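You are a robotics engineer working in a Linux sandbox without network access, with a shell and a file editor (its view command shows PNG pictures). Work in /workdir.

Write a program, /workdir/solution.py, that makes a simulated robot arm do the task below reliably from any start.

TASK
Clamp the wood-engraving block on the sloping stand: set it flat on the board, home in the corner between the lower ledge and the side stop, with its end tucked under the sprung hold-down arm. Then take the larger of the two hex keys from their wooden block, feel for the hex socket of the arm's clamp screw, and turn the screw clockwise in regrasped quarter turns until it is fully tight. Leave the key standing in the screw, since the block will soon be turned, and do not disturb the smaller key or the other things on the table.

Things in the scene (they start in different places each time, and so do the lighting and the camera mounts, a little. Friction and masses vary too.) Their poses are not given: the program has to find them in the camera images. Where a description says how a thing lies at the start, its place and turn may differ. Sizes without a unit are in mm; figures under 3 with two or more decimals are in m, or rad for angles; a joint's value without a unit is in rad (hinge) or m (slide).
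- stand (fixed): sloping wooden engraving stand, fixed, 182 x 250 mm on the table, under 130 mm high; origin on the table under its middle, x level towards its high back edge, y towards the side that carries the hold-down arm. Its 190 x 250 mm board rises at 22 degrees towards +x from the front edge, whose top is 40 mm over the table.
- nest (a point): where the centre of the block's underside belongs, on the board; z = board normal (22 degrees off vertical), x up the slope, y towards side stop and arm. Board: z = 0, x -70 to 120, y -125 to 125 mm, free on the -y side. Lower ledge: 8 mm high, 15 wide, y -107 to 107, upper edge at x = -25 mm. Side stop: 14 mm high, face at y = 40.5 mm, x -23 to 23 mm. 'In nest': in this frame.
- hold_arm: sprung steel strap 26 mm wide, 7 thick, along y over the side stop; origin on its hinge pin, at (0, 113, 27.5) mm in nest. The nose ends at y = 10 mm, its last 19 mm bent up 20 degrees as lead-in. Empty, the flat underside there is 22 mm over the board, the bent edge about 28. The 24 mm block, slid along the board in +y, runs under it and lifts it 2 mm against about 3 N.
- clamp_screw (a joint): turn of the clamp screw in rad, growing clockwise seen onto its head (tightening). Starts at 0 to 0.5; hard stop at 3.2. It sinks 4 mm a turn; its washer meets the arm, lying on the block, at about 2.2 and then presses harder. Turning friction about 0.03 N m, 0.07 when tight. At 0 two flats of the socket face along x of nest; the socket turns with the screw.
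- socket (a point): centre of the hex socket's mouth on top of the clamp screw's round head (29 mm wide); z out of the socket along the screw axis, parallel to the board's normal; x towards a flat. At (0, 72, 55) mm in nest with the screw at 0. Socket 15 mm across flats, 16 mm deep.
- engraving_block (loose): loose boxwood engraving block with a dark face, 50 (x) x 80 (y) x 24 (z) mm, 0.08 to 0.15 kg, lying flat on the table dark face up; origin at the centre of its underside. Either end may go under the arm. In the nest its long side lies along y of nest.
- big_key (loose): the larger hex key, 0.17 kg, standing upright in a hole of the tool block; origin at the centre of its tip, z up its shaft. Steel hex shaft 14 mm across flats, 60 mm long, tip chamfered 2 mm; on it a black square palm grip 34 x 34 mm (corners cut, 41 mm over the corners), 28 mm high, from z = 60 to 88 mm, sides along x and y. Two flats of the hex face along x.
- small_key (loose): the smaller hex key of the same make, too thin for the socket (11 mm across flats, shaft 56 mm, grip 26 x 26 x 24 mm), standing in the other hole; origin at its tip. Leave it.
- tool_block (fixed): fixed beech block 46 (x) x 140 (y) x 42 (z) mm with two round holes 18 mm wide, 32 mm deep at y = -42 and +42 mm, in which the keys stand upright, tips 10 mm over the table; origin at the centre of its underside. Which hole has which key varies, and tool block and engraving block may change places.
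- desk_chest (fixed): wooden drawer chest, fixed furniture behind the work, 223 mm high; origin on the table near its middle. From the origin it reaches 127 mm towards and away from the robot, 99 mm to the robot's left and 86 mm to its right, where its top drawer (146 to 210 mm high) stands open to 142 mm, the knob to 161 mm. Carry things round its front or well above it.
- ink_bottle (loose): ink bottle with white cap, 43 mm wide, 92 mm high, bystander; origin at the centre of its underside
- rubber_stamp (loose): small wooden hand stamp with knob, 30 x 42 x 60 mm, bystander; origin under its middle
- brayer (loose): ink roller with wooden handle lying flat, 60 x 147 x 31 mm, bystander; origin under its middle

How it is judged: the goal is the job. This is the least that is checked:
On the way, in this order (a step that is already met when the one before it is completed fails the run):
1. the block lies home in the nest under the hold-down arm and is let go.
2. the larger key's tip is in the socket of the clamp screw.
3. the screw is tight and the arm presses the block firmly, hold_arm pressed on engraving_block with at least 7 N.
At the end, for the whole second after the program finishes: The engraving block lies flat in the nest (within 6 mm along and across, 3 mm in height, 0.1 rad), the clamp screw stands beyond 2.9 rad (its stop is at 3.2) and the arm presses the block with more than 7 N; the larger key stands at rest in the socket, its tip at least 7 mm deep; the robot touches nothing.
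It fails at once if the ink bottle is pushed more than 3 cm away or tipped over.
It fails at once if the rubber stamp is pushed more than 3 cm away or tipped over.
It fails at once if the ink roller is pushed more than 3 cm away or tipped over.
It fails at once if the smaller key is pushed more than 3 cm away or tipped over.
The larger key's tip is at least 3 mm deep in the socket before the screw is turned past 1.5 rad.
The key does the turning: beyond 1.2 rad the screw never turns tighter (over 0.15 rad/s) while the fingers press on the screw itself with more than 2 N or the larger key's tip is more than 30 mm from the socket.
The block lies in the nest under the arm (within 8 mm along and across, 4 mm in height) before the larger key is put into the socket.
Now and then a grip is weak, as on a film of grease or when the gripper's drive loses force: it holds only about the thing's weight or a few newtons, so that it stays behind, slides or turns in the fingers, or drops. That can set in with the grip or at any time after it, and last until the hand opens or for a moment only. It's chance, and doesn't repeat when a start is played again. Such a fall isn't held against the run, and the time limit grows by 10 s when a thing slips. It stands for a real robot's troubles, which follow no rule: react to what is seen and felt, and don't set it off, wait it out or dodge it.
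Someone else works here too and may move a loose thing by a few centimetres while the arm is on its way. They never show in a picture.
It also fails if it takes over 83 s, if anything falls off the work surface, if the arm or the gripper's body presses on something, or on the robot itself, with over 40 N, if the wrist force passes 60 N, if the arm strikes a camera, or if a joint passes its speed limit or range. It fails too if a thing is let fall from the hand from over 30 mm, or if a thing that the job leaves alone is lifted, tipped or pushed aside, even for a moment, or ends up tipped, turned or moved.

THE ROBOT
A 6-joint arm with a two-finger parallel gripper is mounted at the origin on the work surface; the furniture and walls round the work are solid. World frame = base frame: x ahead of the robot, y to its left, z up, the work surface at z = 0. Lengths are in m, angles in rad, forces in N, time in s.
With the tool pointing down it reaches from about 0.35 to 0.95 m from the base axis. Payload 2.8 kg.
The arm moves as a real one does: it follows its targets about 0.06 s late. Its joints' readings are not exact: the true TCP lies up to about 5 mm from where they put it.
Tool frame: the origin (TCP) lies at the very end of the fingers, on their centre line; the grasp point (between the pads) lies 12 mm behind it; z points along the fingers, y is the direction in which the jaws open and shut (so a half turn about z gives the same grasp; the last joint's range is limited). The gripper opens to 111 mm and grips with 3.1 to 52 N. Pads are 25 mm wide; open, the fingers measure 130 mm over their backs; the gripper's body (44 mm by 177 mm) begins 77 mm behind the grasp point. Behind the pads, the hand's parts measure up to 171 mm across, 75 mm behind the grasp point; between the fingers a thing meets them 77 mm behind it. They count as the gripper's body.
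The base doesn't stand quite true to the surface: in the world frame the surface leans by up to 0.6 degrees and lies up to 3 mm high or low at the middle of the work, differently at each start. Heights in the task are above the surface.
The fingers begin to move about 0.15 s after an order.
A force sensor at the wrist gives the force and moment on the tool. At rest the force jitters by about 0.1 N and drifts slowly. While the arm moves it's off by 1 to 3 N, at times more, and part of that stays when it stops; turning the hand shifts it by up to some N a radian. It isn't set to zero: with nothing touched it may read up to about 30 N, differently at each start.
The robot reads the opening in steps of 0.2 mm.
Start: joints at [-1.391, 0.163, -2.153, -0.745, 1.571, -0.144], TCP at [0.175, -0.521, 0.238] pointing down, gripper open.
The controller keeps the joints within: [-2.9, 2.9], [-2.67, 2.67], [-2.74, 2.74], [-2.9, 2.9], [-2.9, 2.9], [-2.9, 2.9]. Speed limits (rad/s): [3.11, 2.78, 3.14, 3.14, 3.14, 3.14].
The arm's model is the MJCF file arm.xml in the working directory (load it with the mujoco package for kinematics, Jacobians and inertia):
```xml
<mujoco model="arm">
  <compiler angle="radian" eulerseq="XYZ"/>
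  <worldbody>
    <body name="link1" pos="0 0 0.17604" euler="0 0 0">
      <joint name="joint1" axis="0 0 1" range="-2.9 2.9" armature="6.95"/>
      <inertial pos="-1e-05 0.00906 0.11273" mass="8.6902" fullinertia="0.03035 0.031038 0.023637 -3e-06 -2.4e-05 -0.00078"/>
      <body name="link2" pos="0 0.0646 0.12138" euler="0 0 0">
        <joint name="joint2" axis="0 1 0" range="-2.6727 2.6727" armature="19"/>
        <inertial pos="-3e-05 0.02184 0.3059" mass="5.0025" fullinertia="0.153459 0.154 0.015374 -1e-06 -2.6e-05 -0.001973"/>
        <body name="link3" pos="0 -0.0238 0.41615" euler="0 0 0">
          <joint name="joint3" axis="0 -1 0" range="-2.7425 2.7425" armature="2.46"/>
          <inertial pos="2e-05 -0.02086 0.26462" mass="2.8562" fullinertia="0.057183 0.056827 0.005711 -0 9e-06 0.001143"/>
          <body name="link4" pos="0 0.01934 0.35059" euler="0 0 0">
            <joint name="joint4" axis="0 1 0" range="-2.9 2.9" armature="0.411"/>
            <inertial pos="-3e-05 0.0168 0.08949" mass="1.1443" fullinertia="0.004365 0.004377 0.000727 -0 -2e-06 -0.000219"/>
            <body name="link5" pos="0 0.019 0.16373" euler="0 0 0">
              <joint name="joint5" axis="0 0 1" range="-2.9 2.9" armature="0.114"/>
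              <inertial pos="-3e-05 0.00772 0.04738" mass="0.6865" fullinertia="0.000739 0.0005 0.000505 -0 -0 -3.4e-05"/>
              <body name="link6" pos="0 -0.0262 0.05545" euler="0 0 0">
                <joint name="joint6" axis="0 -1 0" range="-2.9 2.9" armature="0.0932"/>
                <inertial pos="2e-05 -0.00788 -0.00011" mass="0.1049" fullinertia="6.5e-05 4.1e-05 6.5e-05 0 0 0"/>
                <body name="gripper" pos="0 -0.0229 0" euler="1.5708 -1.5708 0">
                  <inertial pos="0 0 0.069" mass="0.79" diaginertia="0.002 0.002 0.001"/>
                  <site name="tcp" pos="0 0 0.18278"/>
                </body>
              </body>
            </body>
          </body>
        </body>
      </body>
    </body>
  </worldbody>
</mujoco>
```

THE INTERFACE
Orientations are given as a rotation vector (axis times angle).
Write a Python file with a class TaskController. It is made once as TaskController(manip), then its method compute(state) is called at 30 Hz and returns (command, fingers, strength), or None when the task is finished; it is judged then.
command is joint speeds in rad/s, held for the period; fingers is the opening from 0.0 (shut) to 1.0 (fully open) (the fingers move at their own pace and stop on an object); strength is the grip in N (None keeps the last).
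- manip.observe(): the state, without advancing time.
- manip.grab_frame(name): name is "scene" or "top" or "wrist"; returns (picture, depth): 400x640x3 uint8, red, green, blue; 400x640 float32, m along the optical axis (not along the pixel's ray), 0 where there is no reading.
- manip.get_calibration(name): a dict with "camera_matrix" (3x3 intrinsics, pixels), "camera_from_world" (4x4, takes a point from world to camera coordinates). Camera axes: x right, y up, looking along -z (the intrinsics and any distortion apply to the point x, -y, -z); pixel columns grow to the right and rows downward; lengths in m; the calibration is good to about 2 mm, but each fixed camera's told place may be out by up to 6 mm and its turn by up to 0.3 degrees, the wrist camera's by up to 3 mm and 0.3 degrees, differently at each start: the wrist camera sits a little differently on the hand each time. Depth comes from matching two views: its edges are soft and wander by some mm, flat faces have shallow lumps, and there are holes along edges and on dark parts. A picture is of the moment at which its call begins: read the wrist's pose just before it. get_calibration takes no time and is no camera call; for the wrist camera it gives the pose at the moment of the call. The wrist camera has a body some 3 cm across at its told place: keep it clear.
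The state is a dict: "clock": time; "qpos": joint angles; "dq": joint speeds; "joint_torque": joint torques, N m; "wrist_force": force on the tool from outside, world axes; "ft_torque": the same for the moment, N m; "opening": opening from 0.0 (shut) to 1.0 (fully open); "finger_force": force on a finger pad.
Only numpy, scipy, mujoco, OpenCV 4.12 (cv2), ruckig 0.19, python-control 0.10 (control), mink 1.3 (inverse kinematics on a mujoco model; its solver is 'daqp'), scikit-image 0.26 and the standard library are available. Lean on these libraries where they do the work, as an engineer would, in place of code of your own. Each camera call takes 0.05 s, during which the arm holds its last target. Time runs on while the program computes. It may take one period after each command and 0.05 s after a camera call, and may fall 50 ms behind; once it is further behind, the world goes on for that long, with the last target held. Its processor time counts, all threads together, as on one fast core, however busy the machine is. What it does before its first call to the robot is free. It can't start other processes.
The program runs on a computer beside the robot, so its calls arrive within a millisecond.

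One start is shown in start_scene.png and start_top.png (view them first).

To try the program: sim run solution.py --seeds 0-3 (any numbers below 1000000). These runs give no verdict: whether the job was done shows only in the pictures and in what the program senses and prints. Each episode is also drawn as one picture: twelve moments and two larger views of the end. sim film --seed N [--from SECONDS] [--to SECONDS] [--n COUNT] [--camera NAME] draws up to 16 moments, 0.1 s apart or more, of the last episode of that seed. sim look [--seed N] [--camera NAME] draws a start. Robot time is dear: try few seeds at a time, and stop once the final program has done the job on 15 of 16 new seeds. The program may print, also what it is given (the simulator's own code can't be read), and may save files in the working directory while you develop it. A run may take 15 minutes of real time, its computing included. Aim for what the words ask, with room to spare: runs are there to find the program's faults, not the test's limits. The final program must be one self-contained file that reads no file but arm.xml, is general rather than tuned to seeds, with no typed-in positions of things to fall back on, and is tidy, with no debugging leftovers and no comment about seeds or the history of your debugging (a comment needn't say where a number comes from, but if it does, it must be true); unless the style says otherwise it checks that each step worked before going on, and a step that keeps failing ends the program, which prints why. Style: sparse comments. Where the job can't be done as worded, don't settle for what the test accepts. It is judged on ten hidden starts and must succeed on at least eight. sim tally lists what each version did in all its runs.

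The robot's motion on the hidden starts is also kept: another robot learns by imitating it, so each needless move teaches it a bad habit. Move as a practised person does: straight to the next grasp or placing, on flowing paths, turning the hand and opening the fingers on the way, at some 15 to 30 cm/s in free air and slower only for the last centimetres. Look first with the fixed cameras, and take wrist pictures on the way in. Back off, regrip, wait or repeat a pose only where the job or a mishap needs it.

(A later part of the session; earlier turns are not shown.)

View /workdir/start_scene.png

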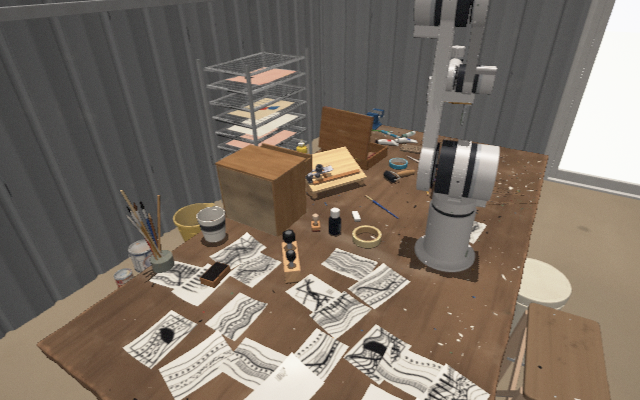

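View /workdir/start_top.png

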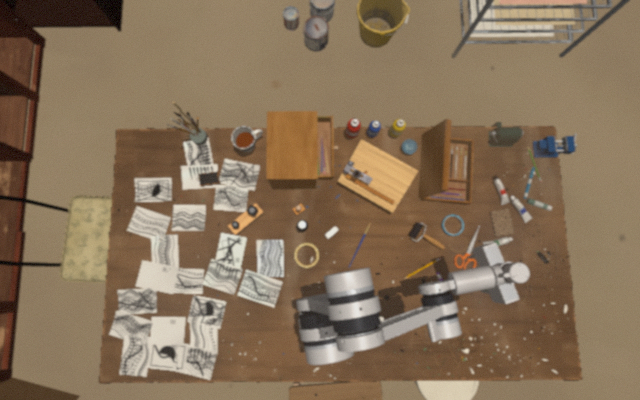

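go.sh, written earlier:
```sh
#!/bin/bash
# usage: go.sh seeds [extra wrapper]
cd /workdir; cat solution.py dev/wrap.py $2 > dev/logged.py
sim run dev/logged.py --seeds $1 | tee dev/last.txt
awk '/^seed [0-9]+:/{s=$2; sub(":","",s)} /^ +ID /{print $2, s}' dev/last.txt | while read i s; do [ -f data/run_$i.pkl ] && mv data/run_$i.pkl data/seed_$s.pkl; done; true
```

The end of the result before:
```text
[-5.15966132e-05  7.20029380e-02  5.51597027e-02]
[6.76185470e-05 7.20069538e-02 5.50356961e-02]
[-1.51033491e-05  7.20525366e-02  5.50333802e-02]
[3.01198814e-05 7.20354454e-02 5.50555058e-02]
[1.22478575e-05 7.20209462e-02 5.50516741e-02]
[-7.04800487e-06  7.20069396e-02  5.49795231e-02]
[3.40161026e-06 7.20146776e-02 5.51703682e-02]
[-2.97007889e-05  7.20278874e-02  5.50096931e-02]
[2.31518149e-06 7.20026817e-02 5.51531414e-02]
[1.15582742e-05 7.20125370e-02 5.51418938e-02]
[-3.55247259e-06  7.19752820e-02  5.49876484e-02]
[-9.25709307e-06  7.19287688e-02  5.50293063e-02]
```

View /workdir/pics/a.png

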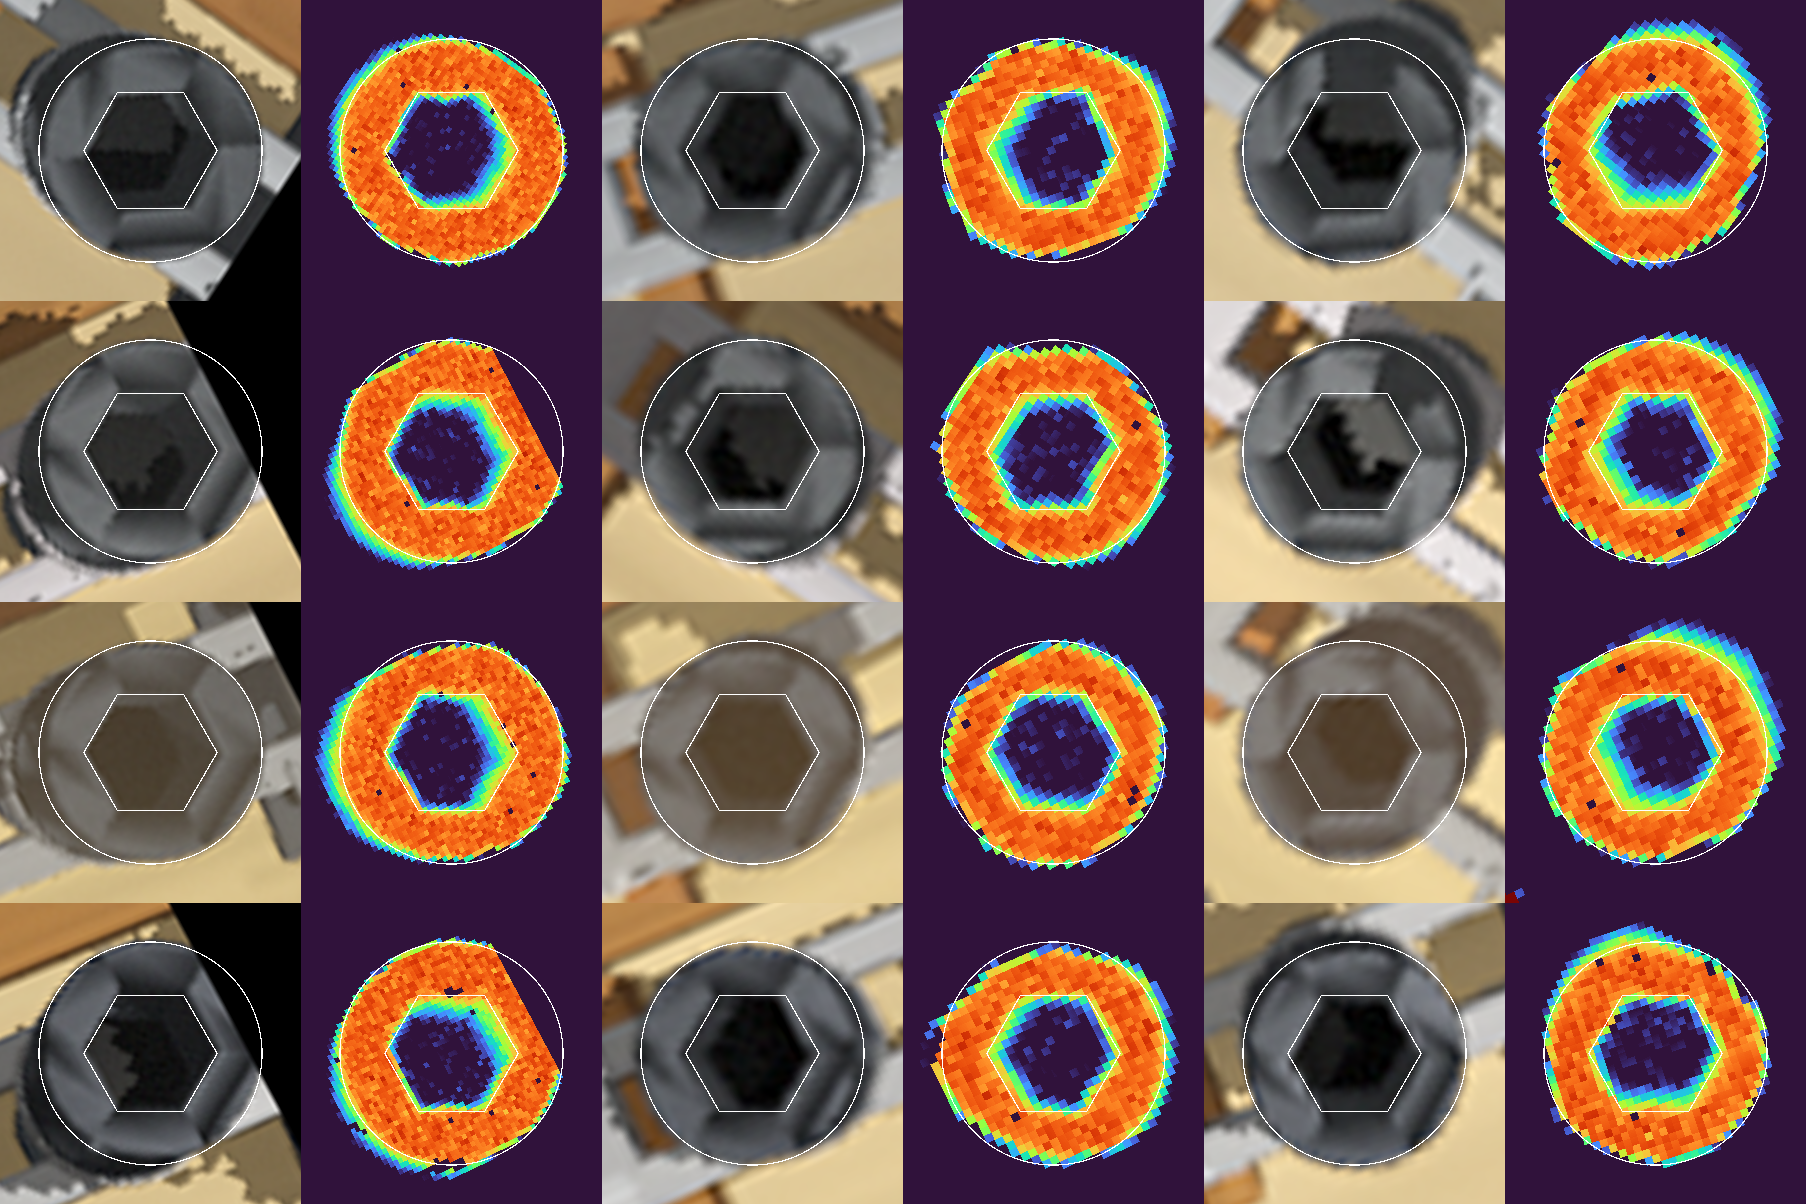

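```bash
cd /workdir; python - <<'E'
s=open('solution.py').read()
s=s.replace("mouth, _ = view.face(guess, screw_head, 0.015, reach, [0.0], 0.001, 0.005)","mouth, _ = view.face(guess, screw_head, 0.015, reach, np.radians(np.arange(-30, 31, 10)), 0.001, 0.004, 0.004)")
s=s.replace("np.radians(np.arange(-35, 36, 5)), 0.0004","np.radians(np.arange(-20, 21, 5)), 0.0004")
open('solution.py','w').write(s)
E
dev/go.sh 0-1
```

```text
seed 0: ran (27.77 s, 0.13 s of it while the program computed)
  peaks (forces smoothed over 0.04 s; joint_speed as a share of its limit): {'wrist_N': 30.17, 'joint_speed': 0.38}
  printed:
    ID 41633
    block in nest [0.0001 0.0014 0.024 ] 0.002708684899984437 0.25179101492783046 screw 0.32910708316816173
    key yaw to tool block 0.378323637112977
    socket shift [0.0017 0.002  0.0002] 0.0971670477581934
    key in hand [-0.0031  0.      0.0006] 0.25027279600389896
    inserted [-0.0002 -0.0007 -0.0159] -0.11999999905458537
    tip [-0.0004 -0.0008 -0.0158]
    turned 1.0126666666667385 1.9982262501651 True
seed 1: ran (30.32 s, 0.13 s of it while the program computed)
  peaks (forces smoothed over 0.04 s; joint_speed as a share of its limit): {'wrist_N': 34.05, 'joint_speed': 0.47}
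  printed:
    ID 11864
    block in nest [-0.0004  0.0014  0.024 ] -0.003097741005865906 0.25046357444360956 screw 0.39159066443028323
    key yaw to tool block -0.4897659843175344
    socket shift [0.0024 0.001  0.0002] 0.03166683839060924
    key in hand [-0.0024 -0.      0.001 ] 0.23550645938520448
    inserted [-0.0017 -0.0006 -0.0157] -0.026666666666666505
    tip [-0.0011 -0.0002 -0.0156]
    turned 1.5707963267948966 1.3776130087748206 False
    Stopped: the hand met something
seed 0 drawn, picture: /workdir/pics/film_42_0.png
seed 1 drawn, picture: /workdir/pics/film_42_1.png
2 run
```

```bash
cd /workdir; cat > dev/plot.py <<'E'
import os,sys,pickle; os.chdir('/workdir'); sys.path.insert(0,'.')
from solution import *
import matplotlib; matplotlib.use('Agg'); import matplotlib.pyplot as plt
d=pickle.load(open(f'data/seed_{sys.argv[1]}.pkl','rb')); L=d['log']; N=Frame(*d['nest'])
t0,t1=(float(sys.argv[2]),float(sys.argv[3])) if len(sys.argv)>2 else (0,999)
L=[l for l in L if t0<=l['clock']<=t1]
g=lambda k:np.array([l[k] for l in L]); t=g('clock')
P=np.array([Frame(*l['hand']).out(l['point']) for l in L]); H=np.array([l['hand'][0] for l in L])
F=g('wrist_force')-g('zero')[:,:3]; M=g('ft_torque')-g('zero')[:,3:]
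S=np.array([Frame(*l['hand']).out([0,0,-.183]) for l in L])
f,a=plt.subplots(7,1,figsize=(18,16),sharex=True)
if len(sys.argv)>2:
    p=N.into(P)*1e3; c=N.into(g('now')[:,:3])*1e3
    if np.median(p[:,1])>50: p-=[0,72,55]; c-=[0,72,55]
    a[0].plot(t,p); a[0].set_prop_cycle(None); a[0].plot(t,c,'--'); a[0].set_ylim(-22,12)
else: a[0].plot(t,H)
a[1].plot(t[1:],np.linalg.norm(np.diff(H,axis=0),axis=1)/np.diff(t)); a[1].set_ylabel('speed')
a[2].plot(t,F@N.R); a[2].set_ylabel('F nest')
a[3].plot(t,(M+np.cross(S-P,F))@N.R); a[3].plot(t,M@N.R[:,2],'k:'); a[3].set_ylabel('M at point'); a[3].set_ylim(-1.2,1.2)
a[4].plot(t,g('opening')*111); a[4].plot(t,g('finger_force')); a[4].plot(t,g('cpu')*1e3,'.')
a[5].plot(t,g('qpos')); a[6].plot(t,g('qpos')-g('qc'))
for x in a: x.grid()
for v in d['views']:
    if t0<=v['t']<=t1: a[1].axvline(v['t'],c='r',lw=.5)
plt.tight_layout(); plt.savefig('pics/'+(sys.argv[4] if len(sys.argv)>4 else 'b')+'.png')
E
python dev/plot.py 1; python dev/plot.py 1 21 30 a;  python dev/plot.py 1 10 15.5 c
```

View /workdir/pics/b.png

View /workdir/pics/a.png

View /workdir/pics/c.png

View /workdir/pics/film_42_1.png

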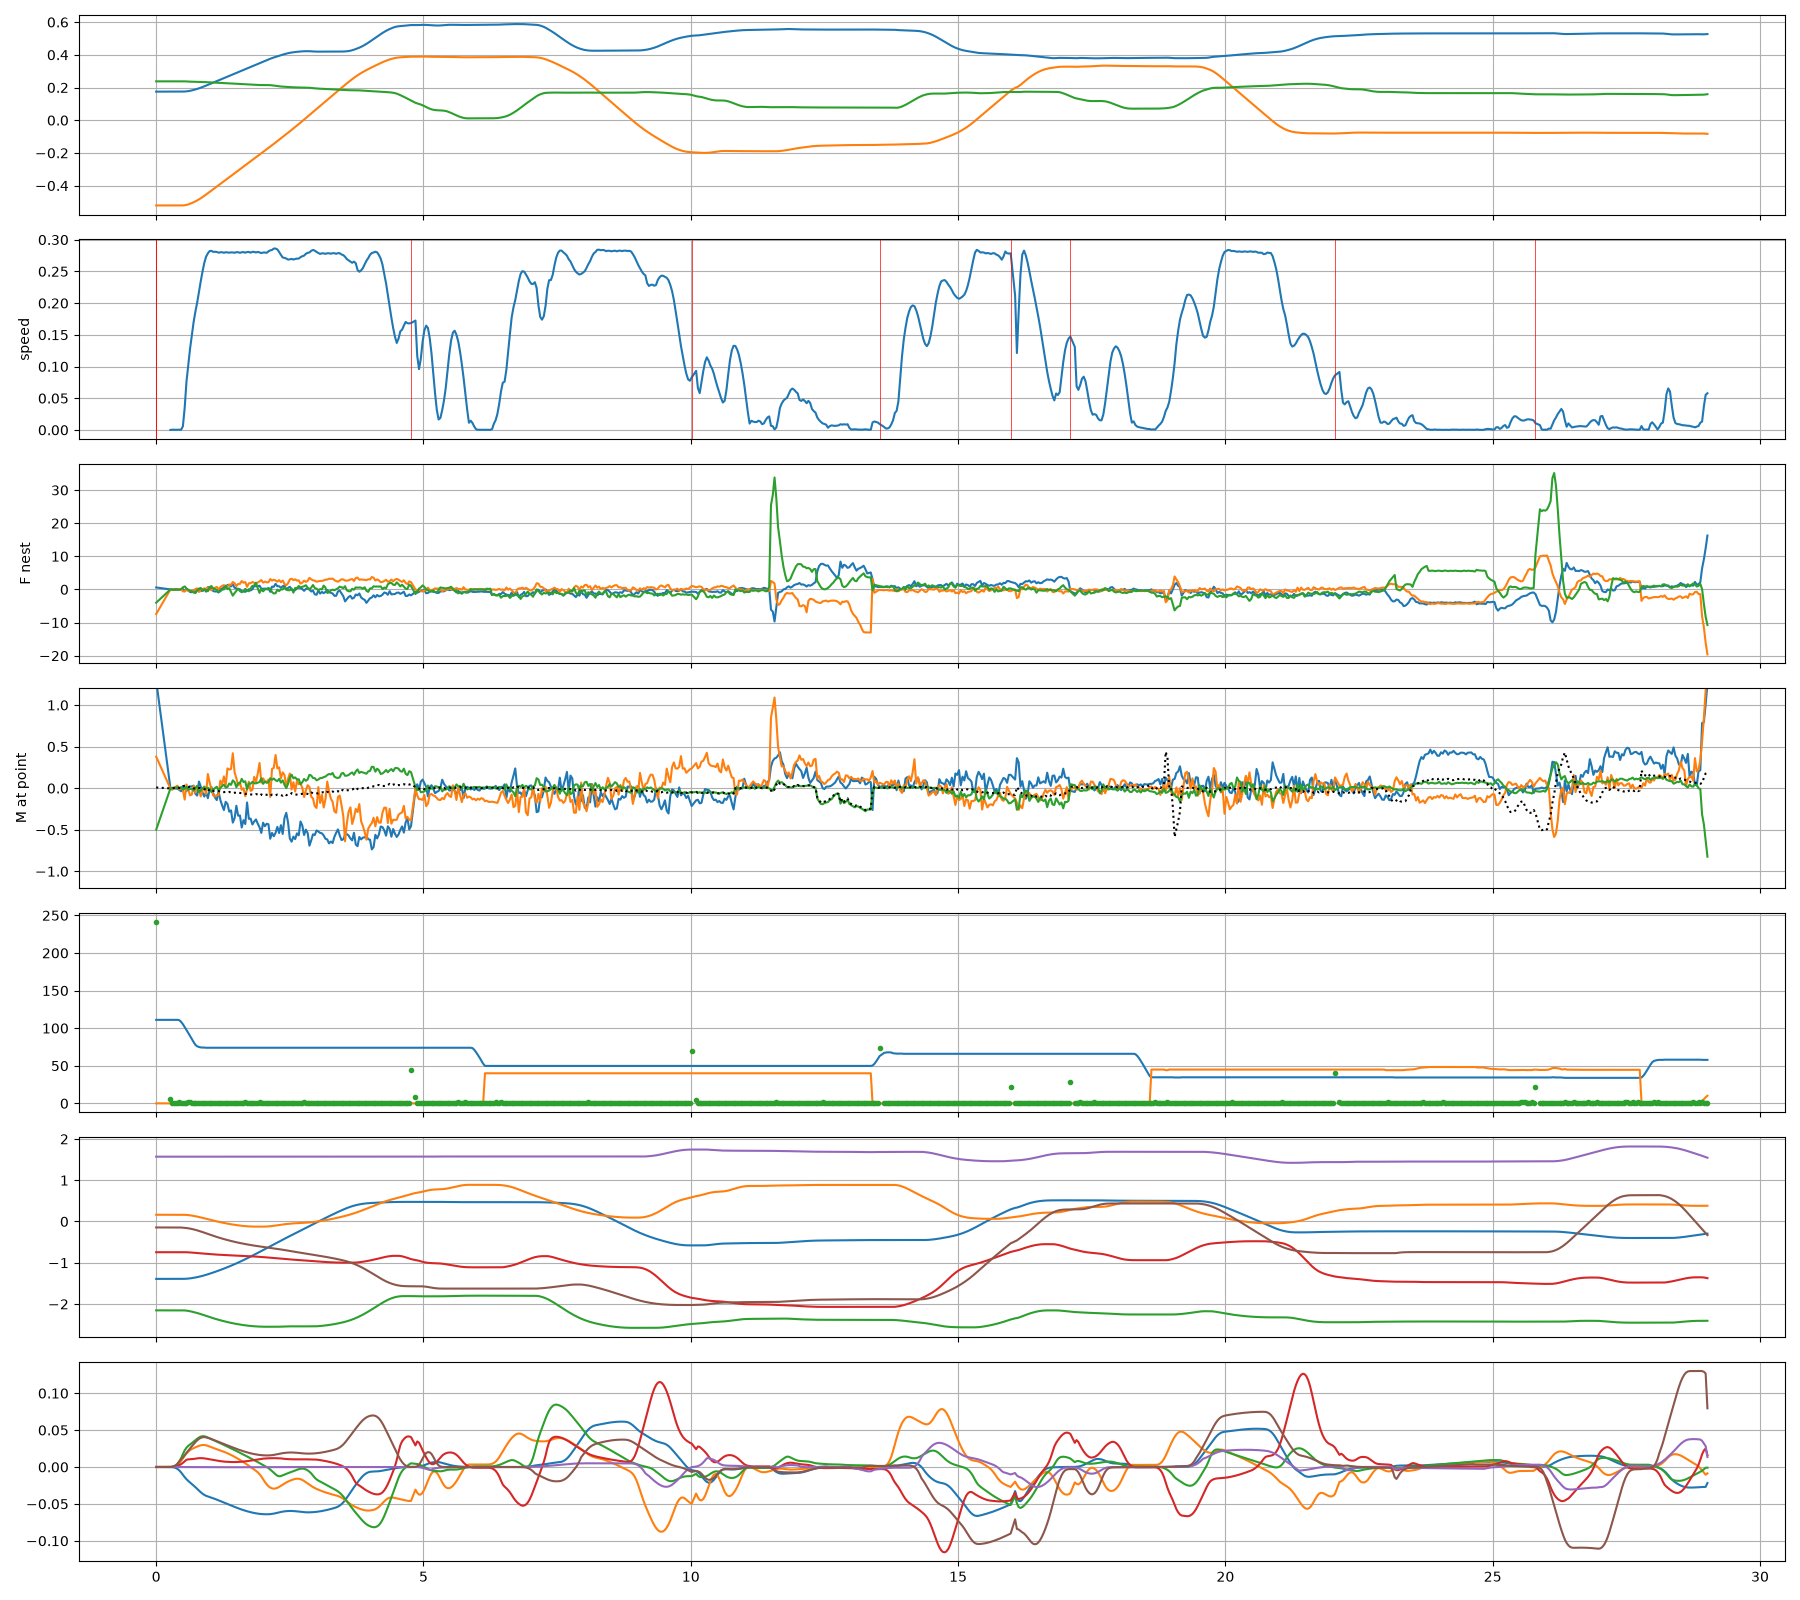

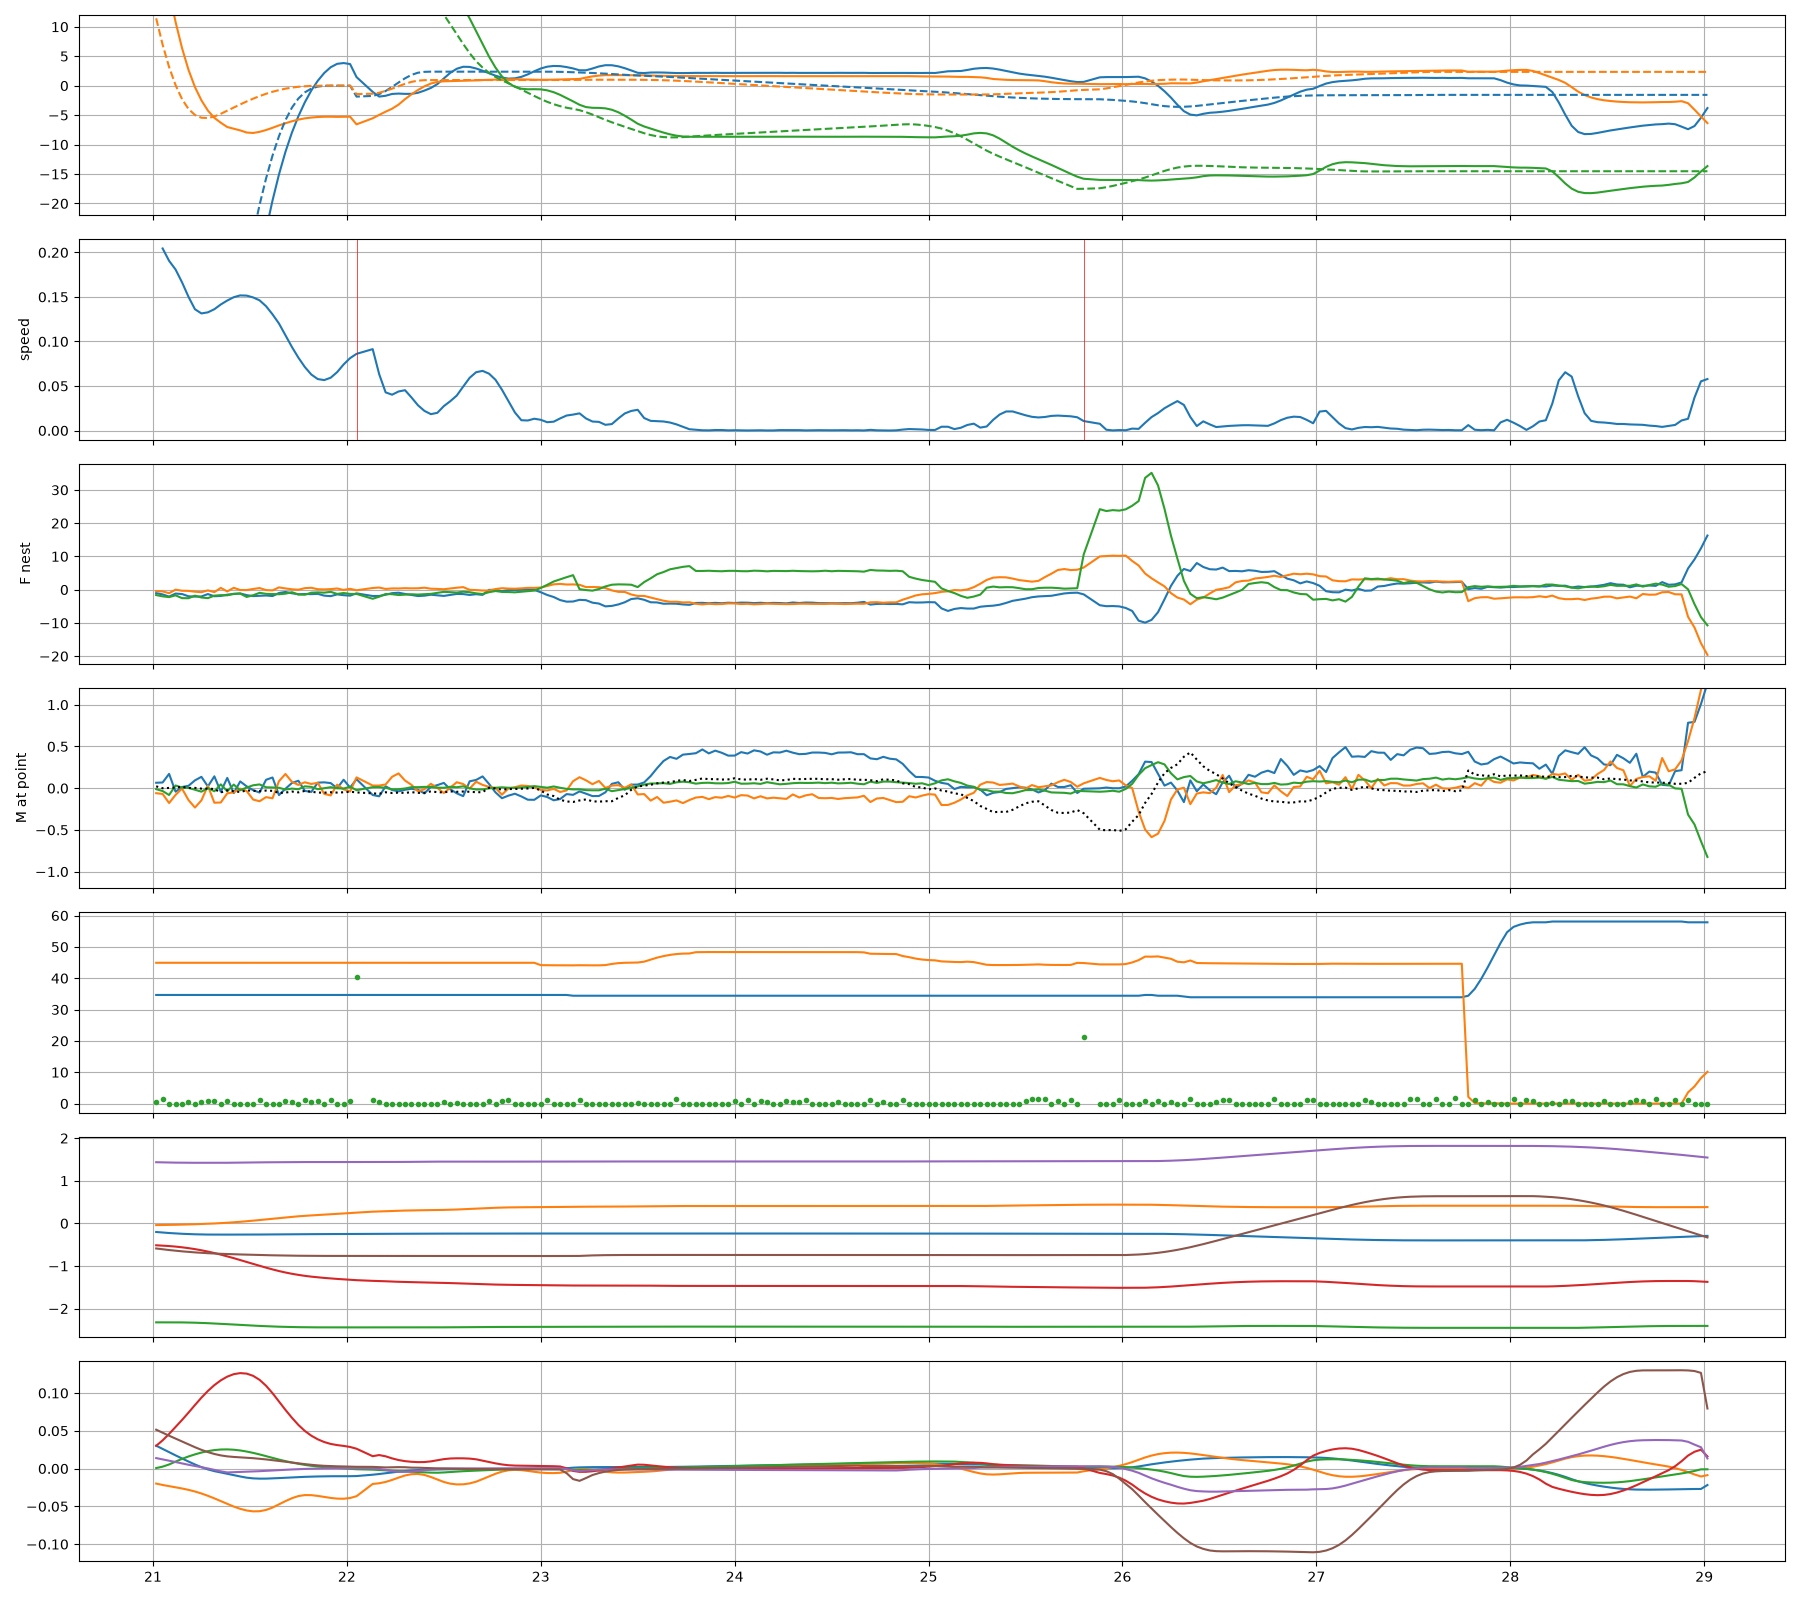

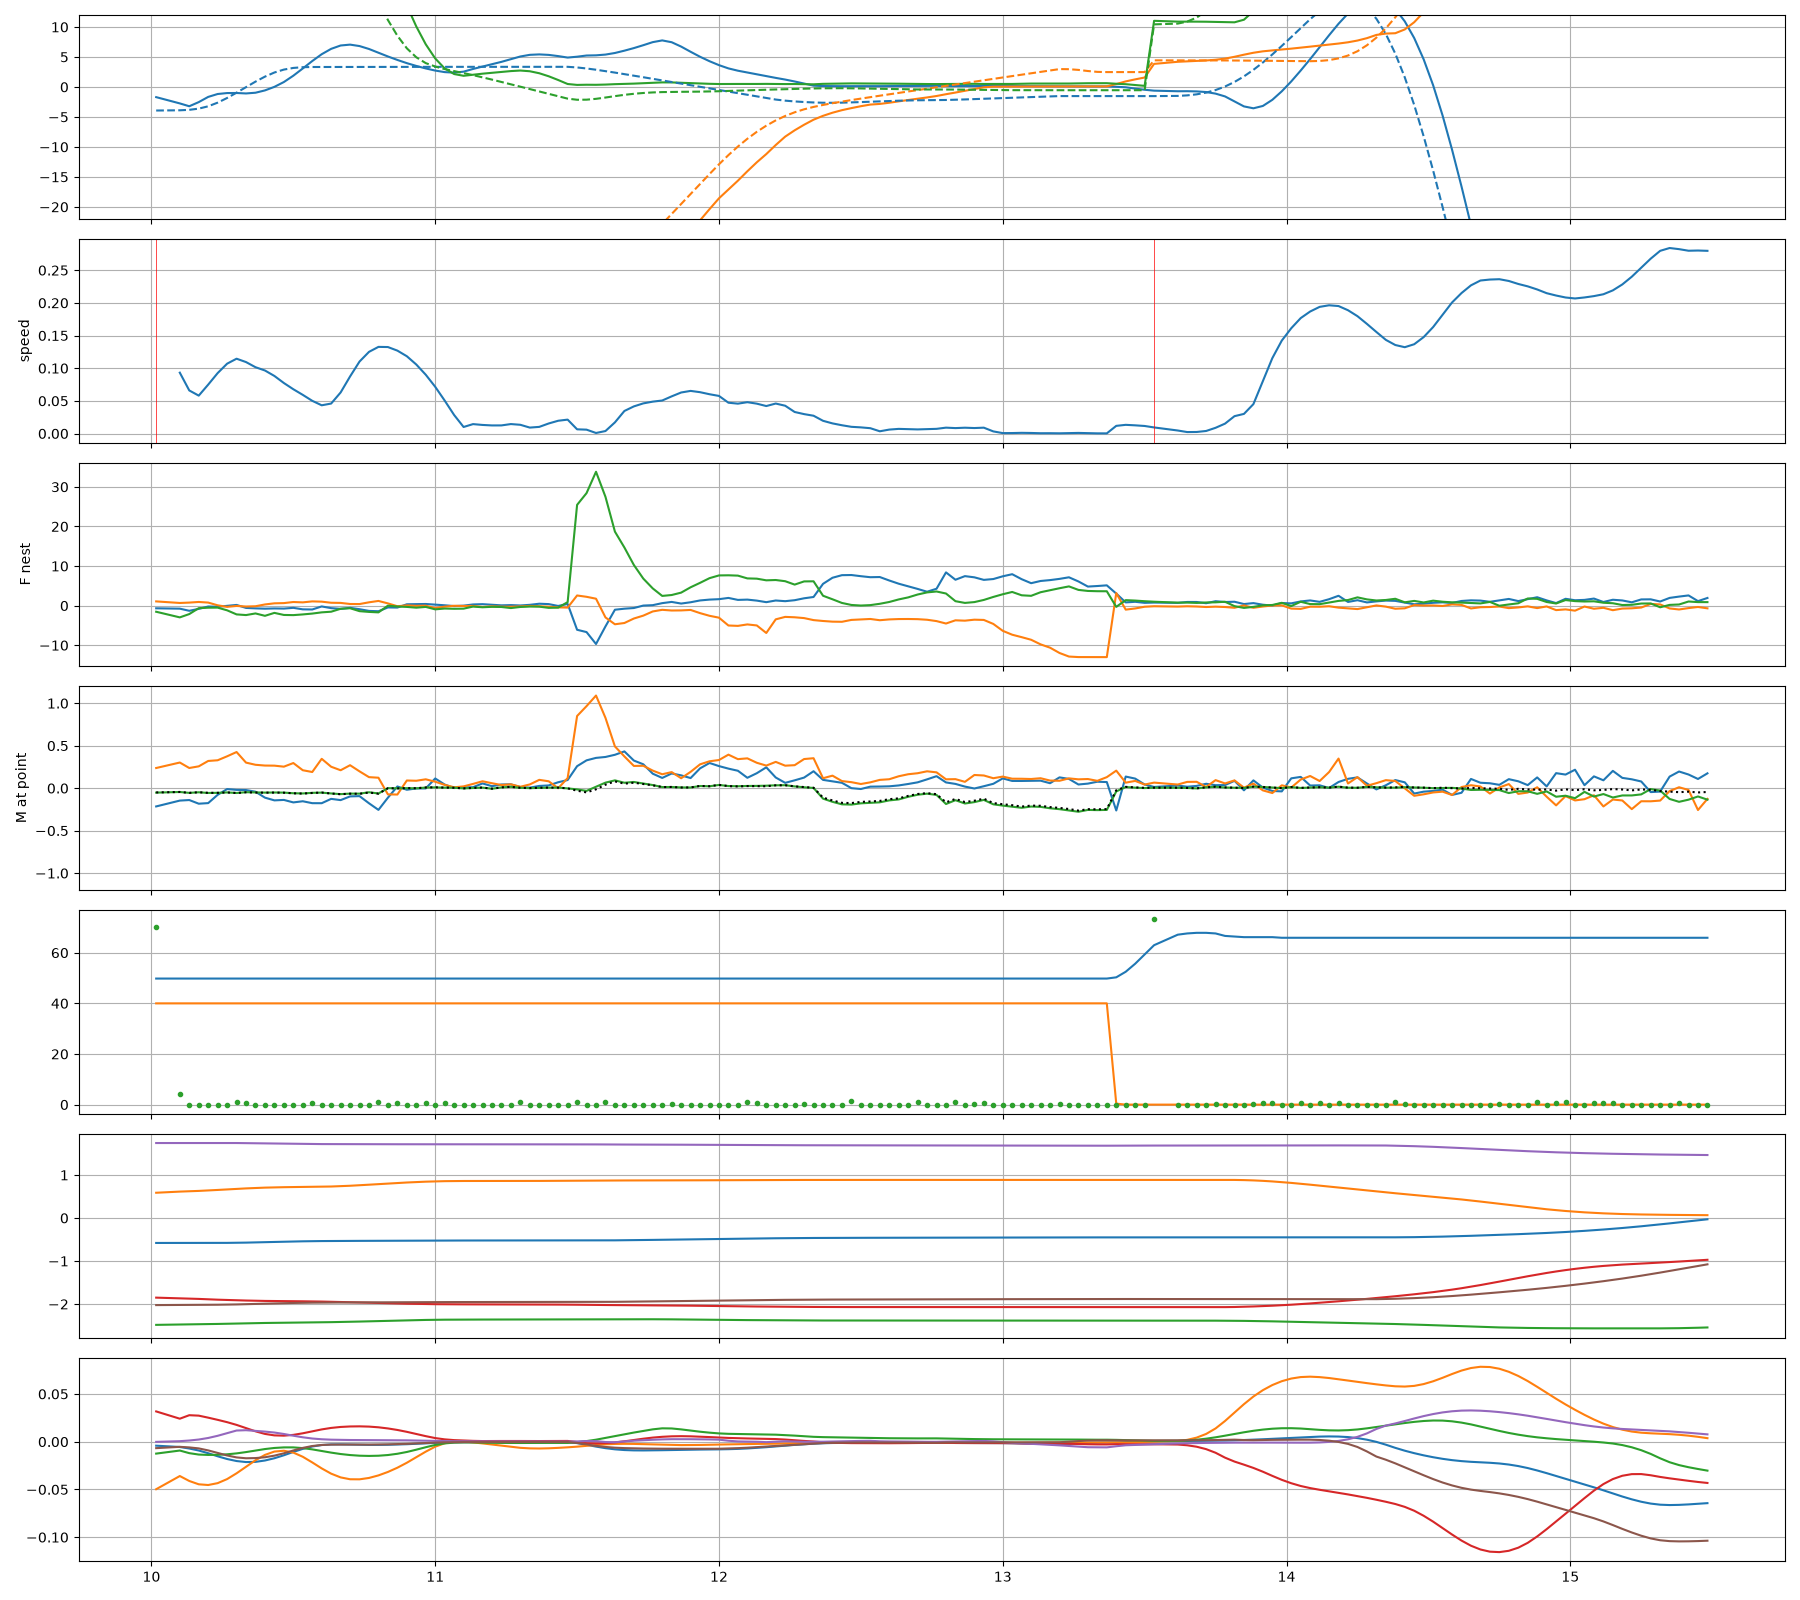

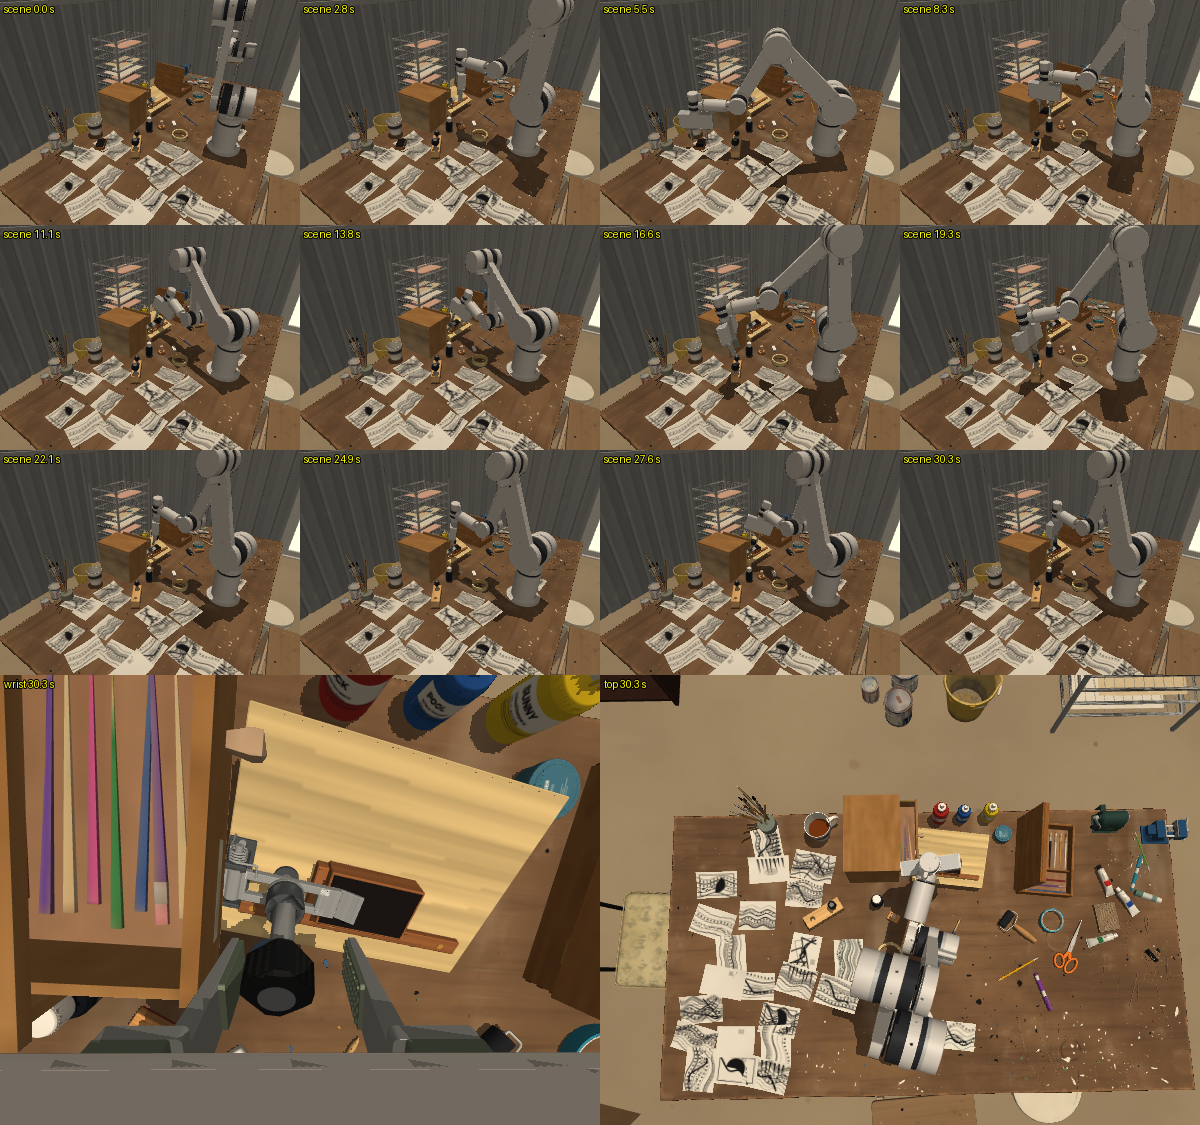

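```bash
cd /workdir; cat > dev/ident.py <<'E'
import os,sys,pickle; os.chdir('/workdir'); sys.path.insert(0,'.')
from solution import *
import matplotlib; matplotlib.use('Agg'); import matplotlib.pyplot as plt
np.set_printoptions(precision=4,suppress=True,linewidth=200)
M=mujoco.MjModel.from_xml_path('arm.xml'); D=mujoco.MjData(M)
f,a=plt.subplots(6,3,figsize=(20,16))
for c,s in enumerate(sys.argv[1:]):
    L=pickle.load(open(f'data/seed_{s}.pkl','rb'))['log']
    g=lambda k:np.array([l[k] for l in L]); t=g('clock'); q=g('qpos'); dq=g('dq'); qc=np.roll(g('qc'),1,0); tau=g('joint_torque')
    e=qc-q; v=(qc-np.roll(qc,1,0))/DT; acc=np.gradient(dq,t,axis=0)
    ok=np.convolve(np.r_[1,np.diff(t)>.04],np.ones(9),'same')==0; ok&=np.linalg.norm(g('wrist_force')-g('zero')[:,:3],axis=1)<4.5
    Ma=[];B=[]
    for i in range(len(t)):
        D.qpos[:]=q[i]; D.qvel[:]=dq[i]; mujoco.mj_forward(M,D); r=np.zeros(6); mujoco.mj_mulM(M,D,r,acc[i]); Ma.append(r); B.append(D.qfrc_bias.copy())
    Ma=np.array(Ma); B=np.array(B)
    for j in range(6):
        k=ok&(abs(dq[:,j])>.02)
        A=np.c_[dq[:,j],Ma[:,j],np.sign(dq[:,j]),np.ones(len(t)),v[:,j]-dq[:,j]]
        co=np.linalg.lstsq(A[k],e[k,j],rcond=None)[0]; co2=np.linalg.lstsq(A[k,:4],e[k,j],rcond=None)[0]
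        print(s,j,co,np.std(A[k]@co-e[k,j]).round(5),co2,np.std(A[k,:4]@co2-e[k,j]).round(5),'M',(Ma[k,j]@acc[k,j]/(acc[k,j]@acc[k,j])).round(2))
        if c==0:
            a[j,0].plot(dq[ok,j],e[ok,j]-.05*dq[ok,j],'.-',lw=.3); a[j,1].plot(t[ok],(e[:,j]-.05*dq[:,j])[ok],'.',t,dq[:,j]*.01); a[j,2].plot(dq[ok,j],(tau-B-Ma)[ok,j],'.')
plt.tight_layout(); plt.savefig('pics/a.png')
E
python dev/ident.py 1 0
```

View /workdir/pics/a.png

```text
1 0 [ 0.0543  0.0007  0.0024  0.0005 -0.0505] 0.00235 [0.0542 0.0004 0.0025 0.0005] 0.00239 M 7.78
1 1 [0.0686 0.0002 0.0004 0.0041 0.0453] 0.00399 [0.0662 0.0003 0.0009 0.0039] 0.00411 M 20.31
1 2 [0.0646 0.0003 0.0024 0.0011 0.0271] 0.00287 [0.0645 0.0006 0.0024 0.0011] 0.00287 M 3.13
1 3 [0.0582 0.0012 0.0034 0.0014 0.024 ] 0.00241 [0.0583 0.0034 0.0033 0.0014] 0.00244 M 0.37
1 4 [ 0.053  -0.0065  0.002  -0.0017  0.0454] 0.00151 [ 0.0539  0.0033  0.0018 -0.0018] 0.00158 M 0.13
1 5 [ 0.0558 -0.0027  0.0011  0.0005  0.0315] 0.0013 [0.0559 0.0095 0.0011 0.0005] 0.00132 M 0.09
0 0 [ 0.0553  0.0004  0.0036 -0.0014 -0.0115] 0.00283 [ 0.0552  0.0004  0.0037 -0.0014] 0.00283 M 7.78
0 1 [0.0624 0.0002 0.0017 0.005  0.0338] 0.00386 [0.0595 0.0003 0.0022 0.0047] 0.00393 M 20.31
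0 2 [0.0634 0.0003 0.0029 0.0001 0.0315] 0.00307 [0.0633 0.0006 0.0028 0.0001] 0.00308 M 3.15
0 3 [0.0572 0.0018 0.0029 0.0003 0.0164] 0.00289 [0.0574 0.0033 0.0028 0.0003] 0.00291 M 0.35
0 4 [ 0.0537 -0.0003  0.0027 -0.0014  0.032 ] 0.00136 [ 0.0552  0.0061  0.0024 -0.0015] 0.00143 M 0.12
0 5 [ 0.0558  0.0006  0.0011 -0.0003  0.0257] 0.00138 [ 0.056   0.0103  0.001  -0.0003] 0.00142 M 0.09
```

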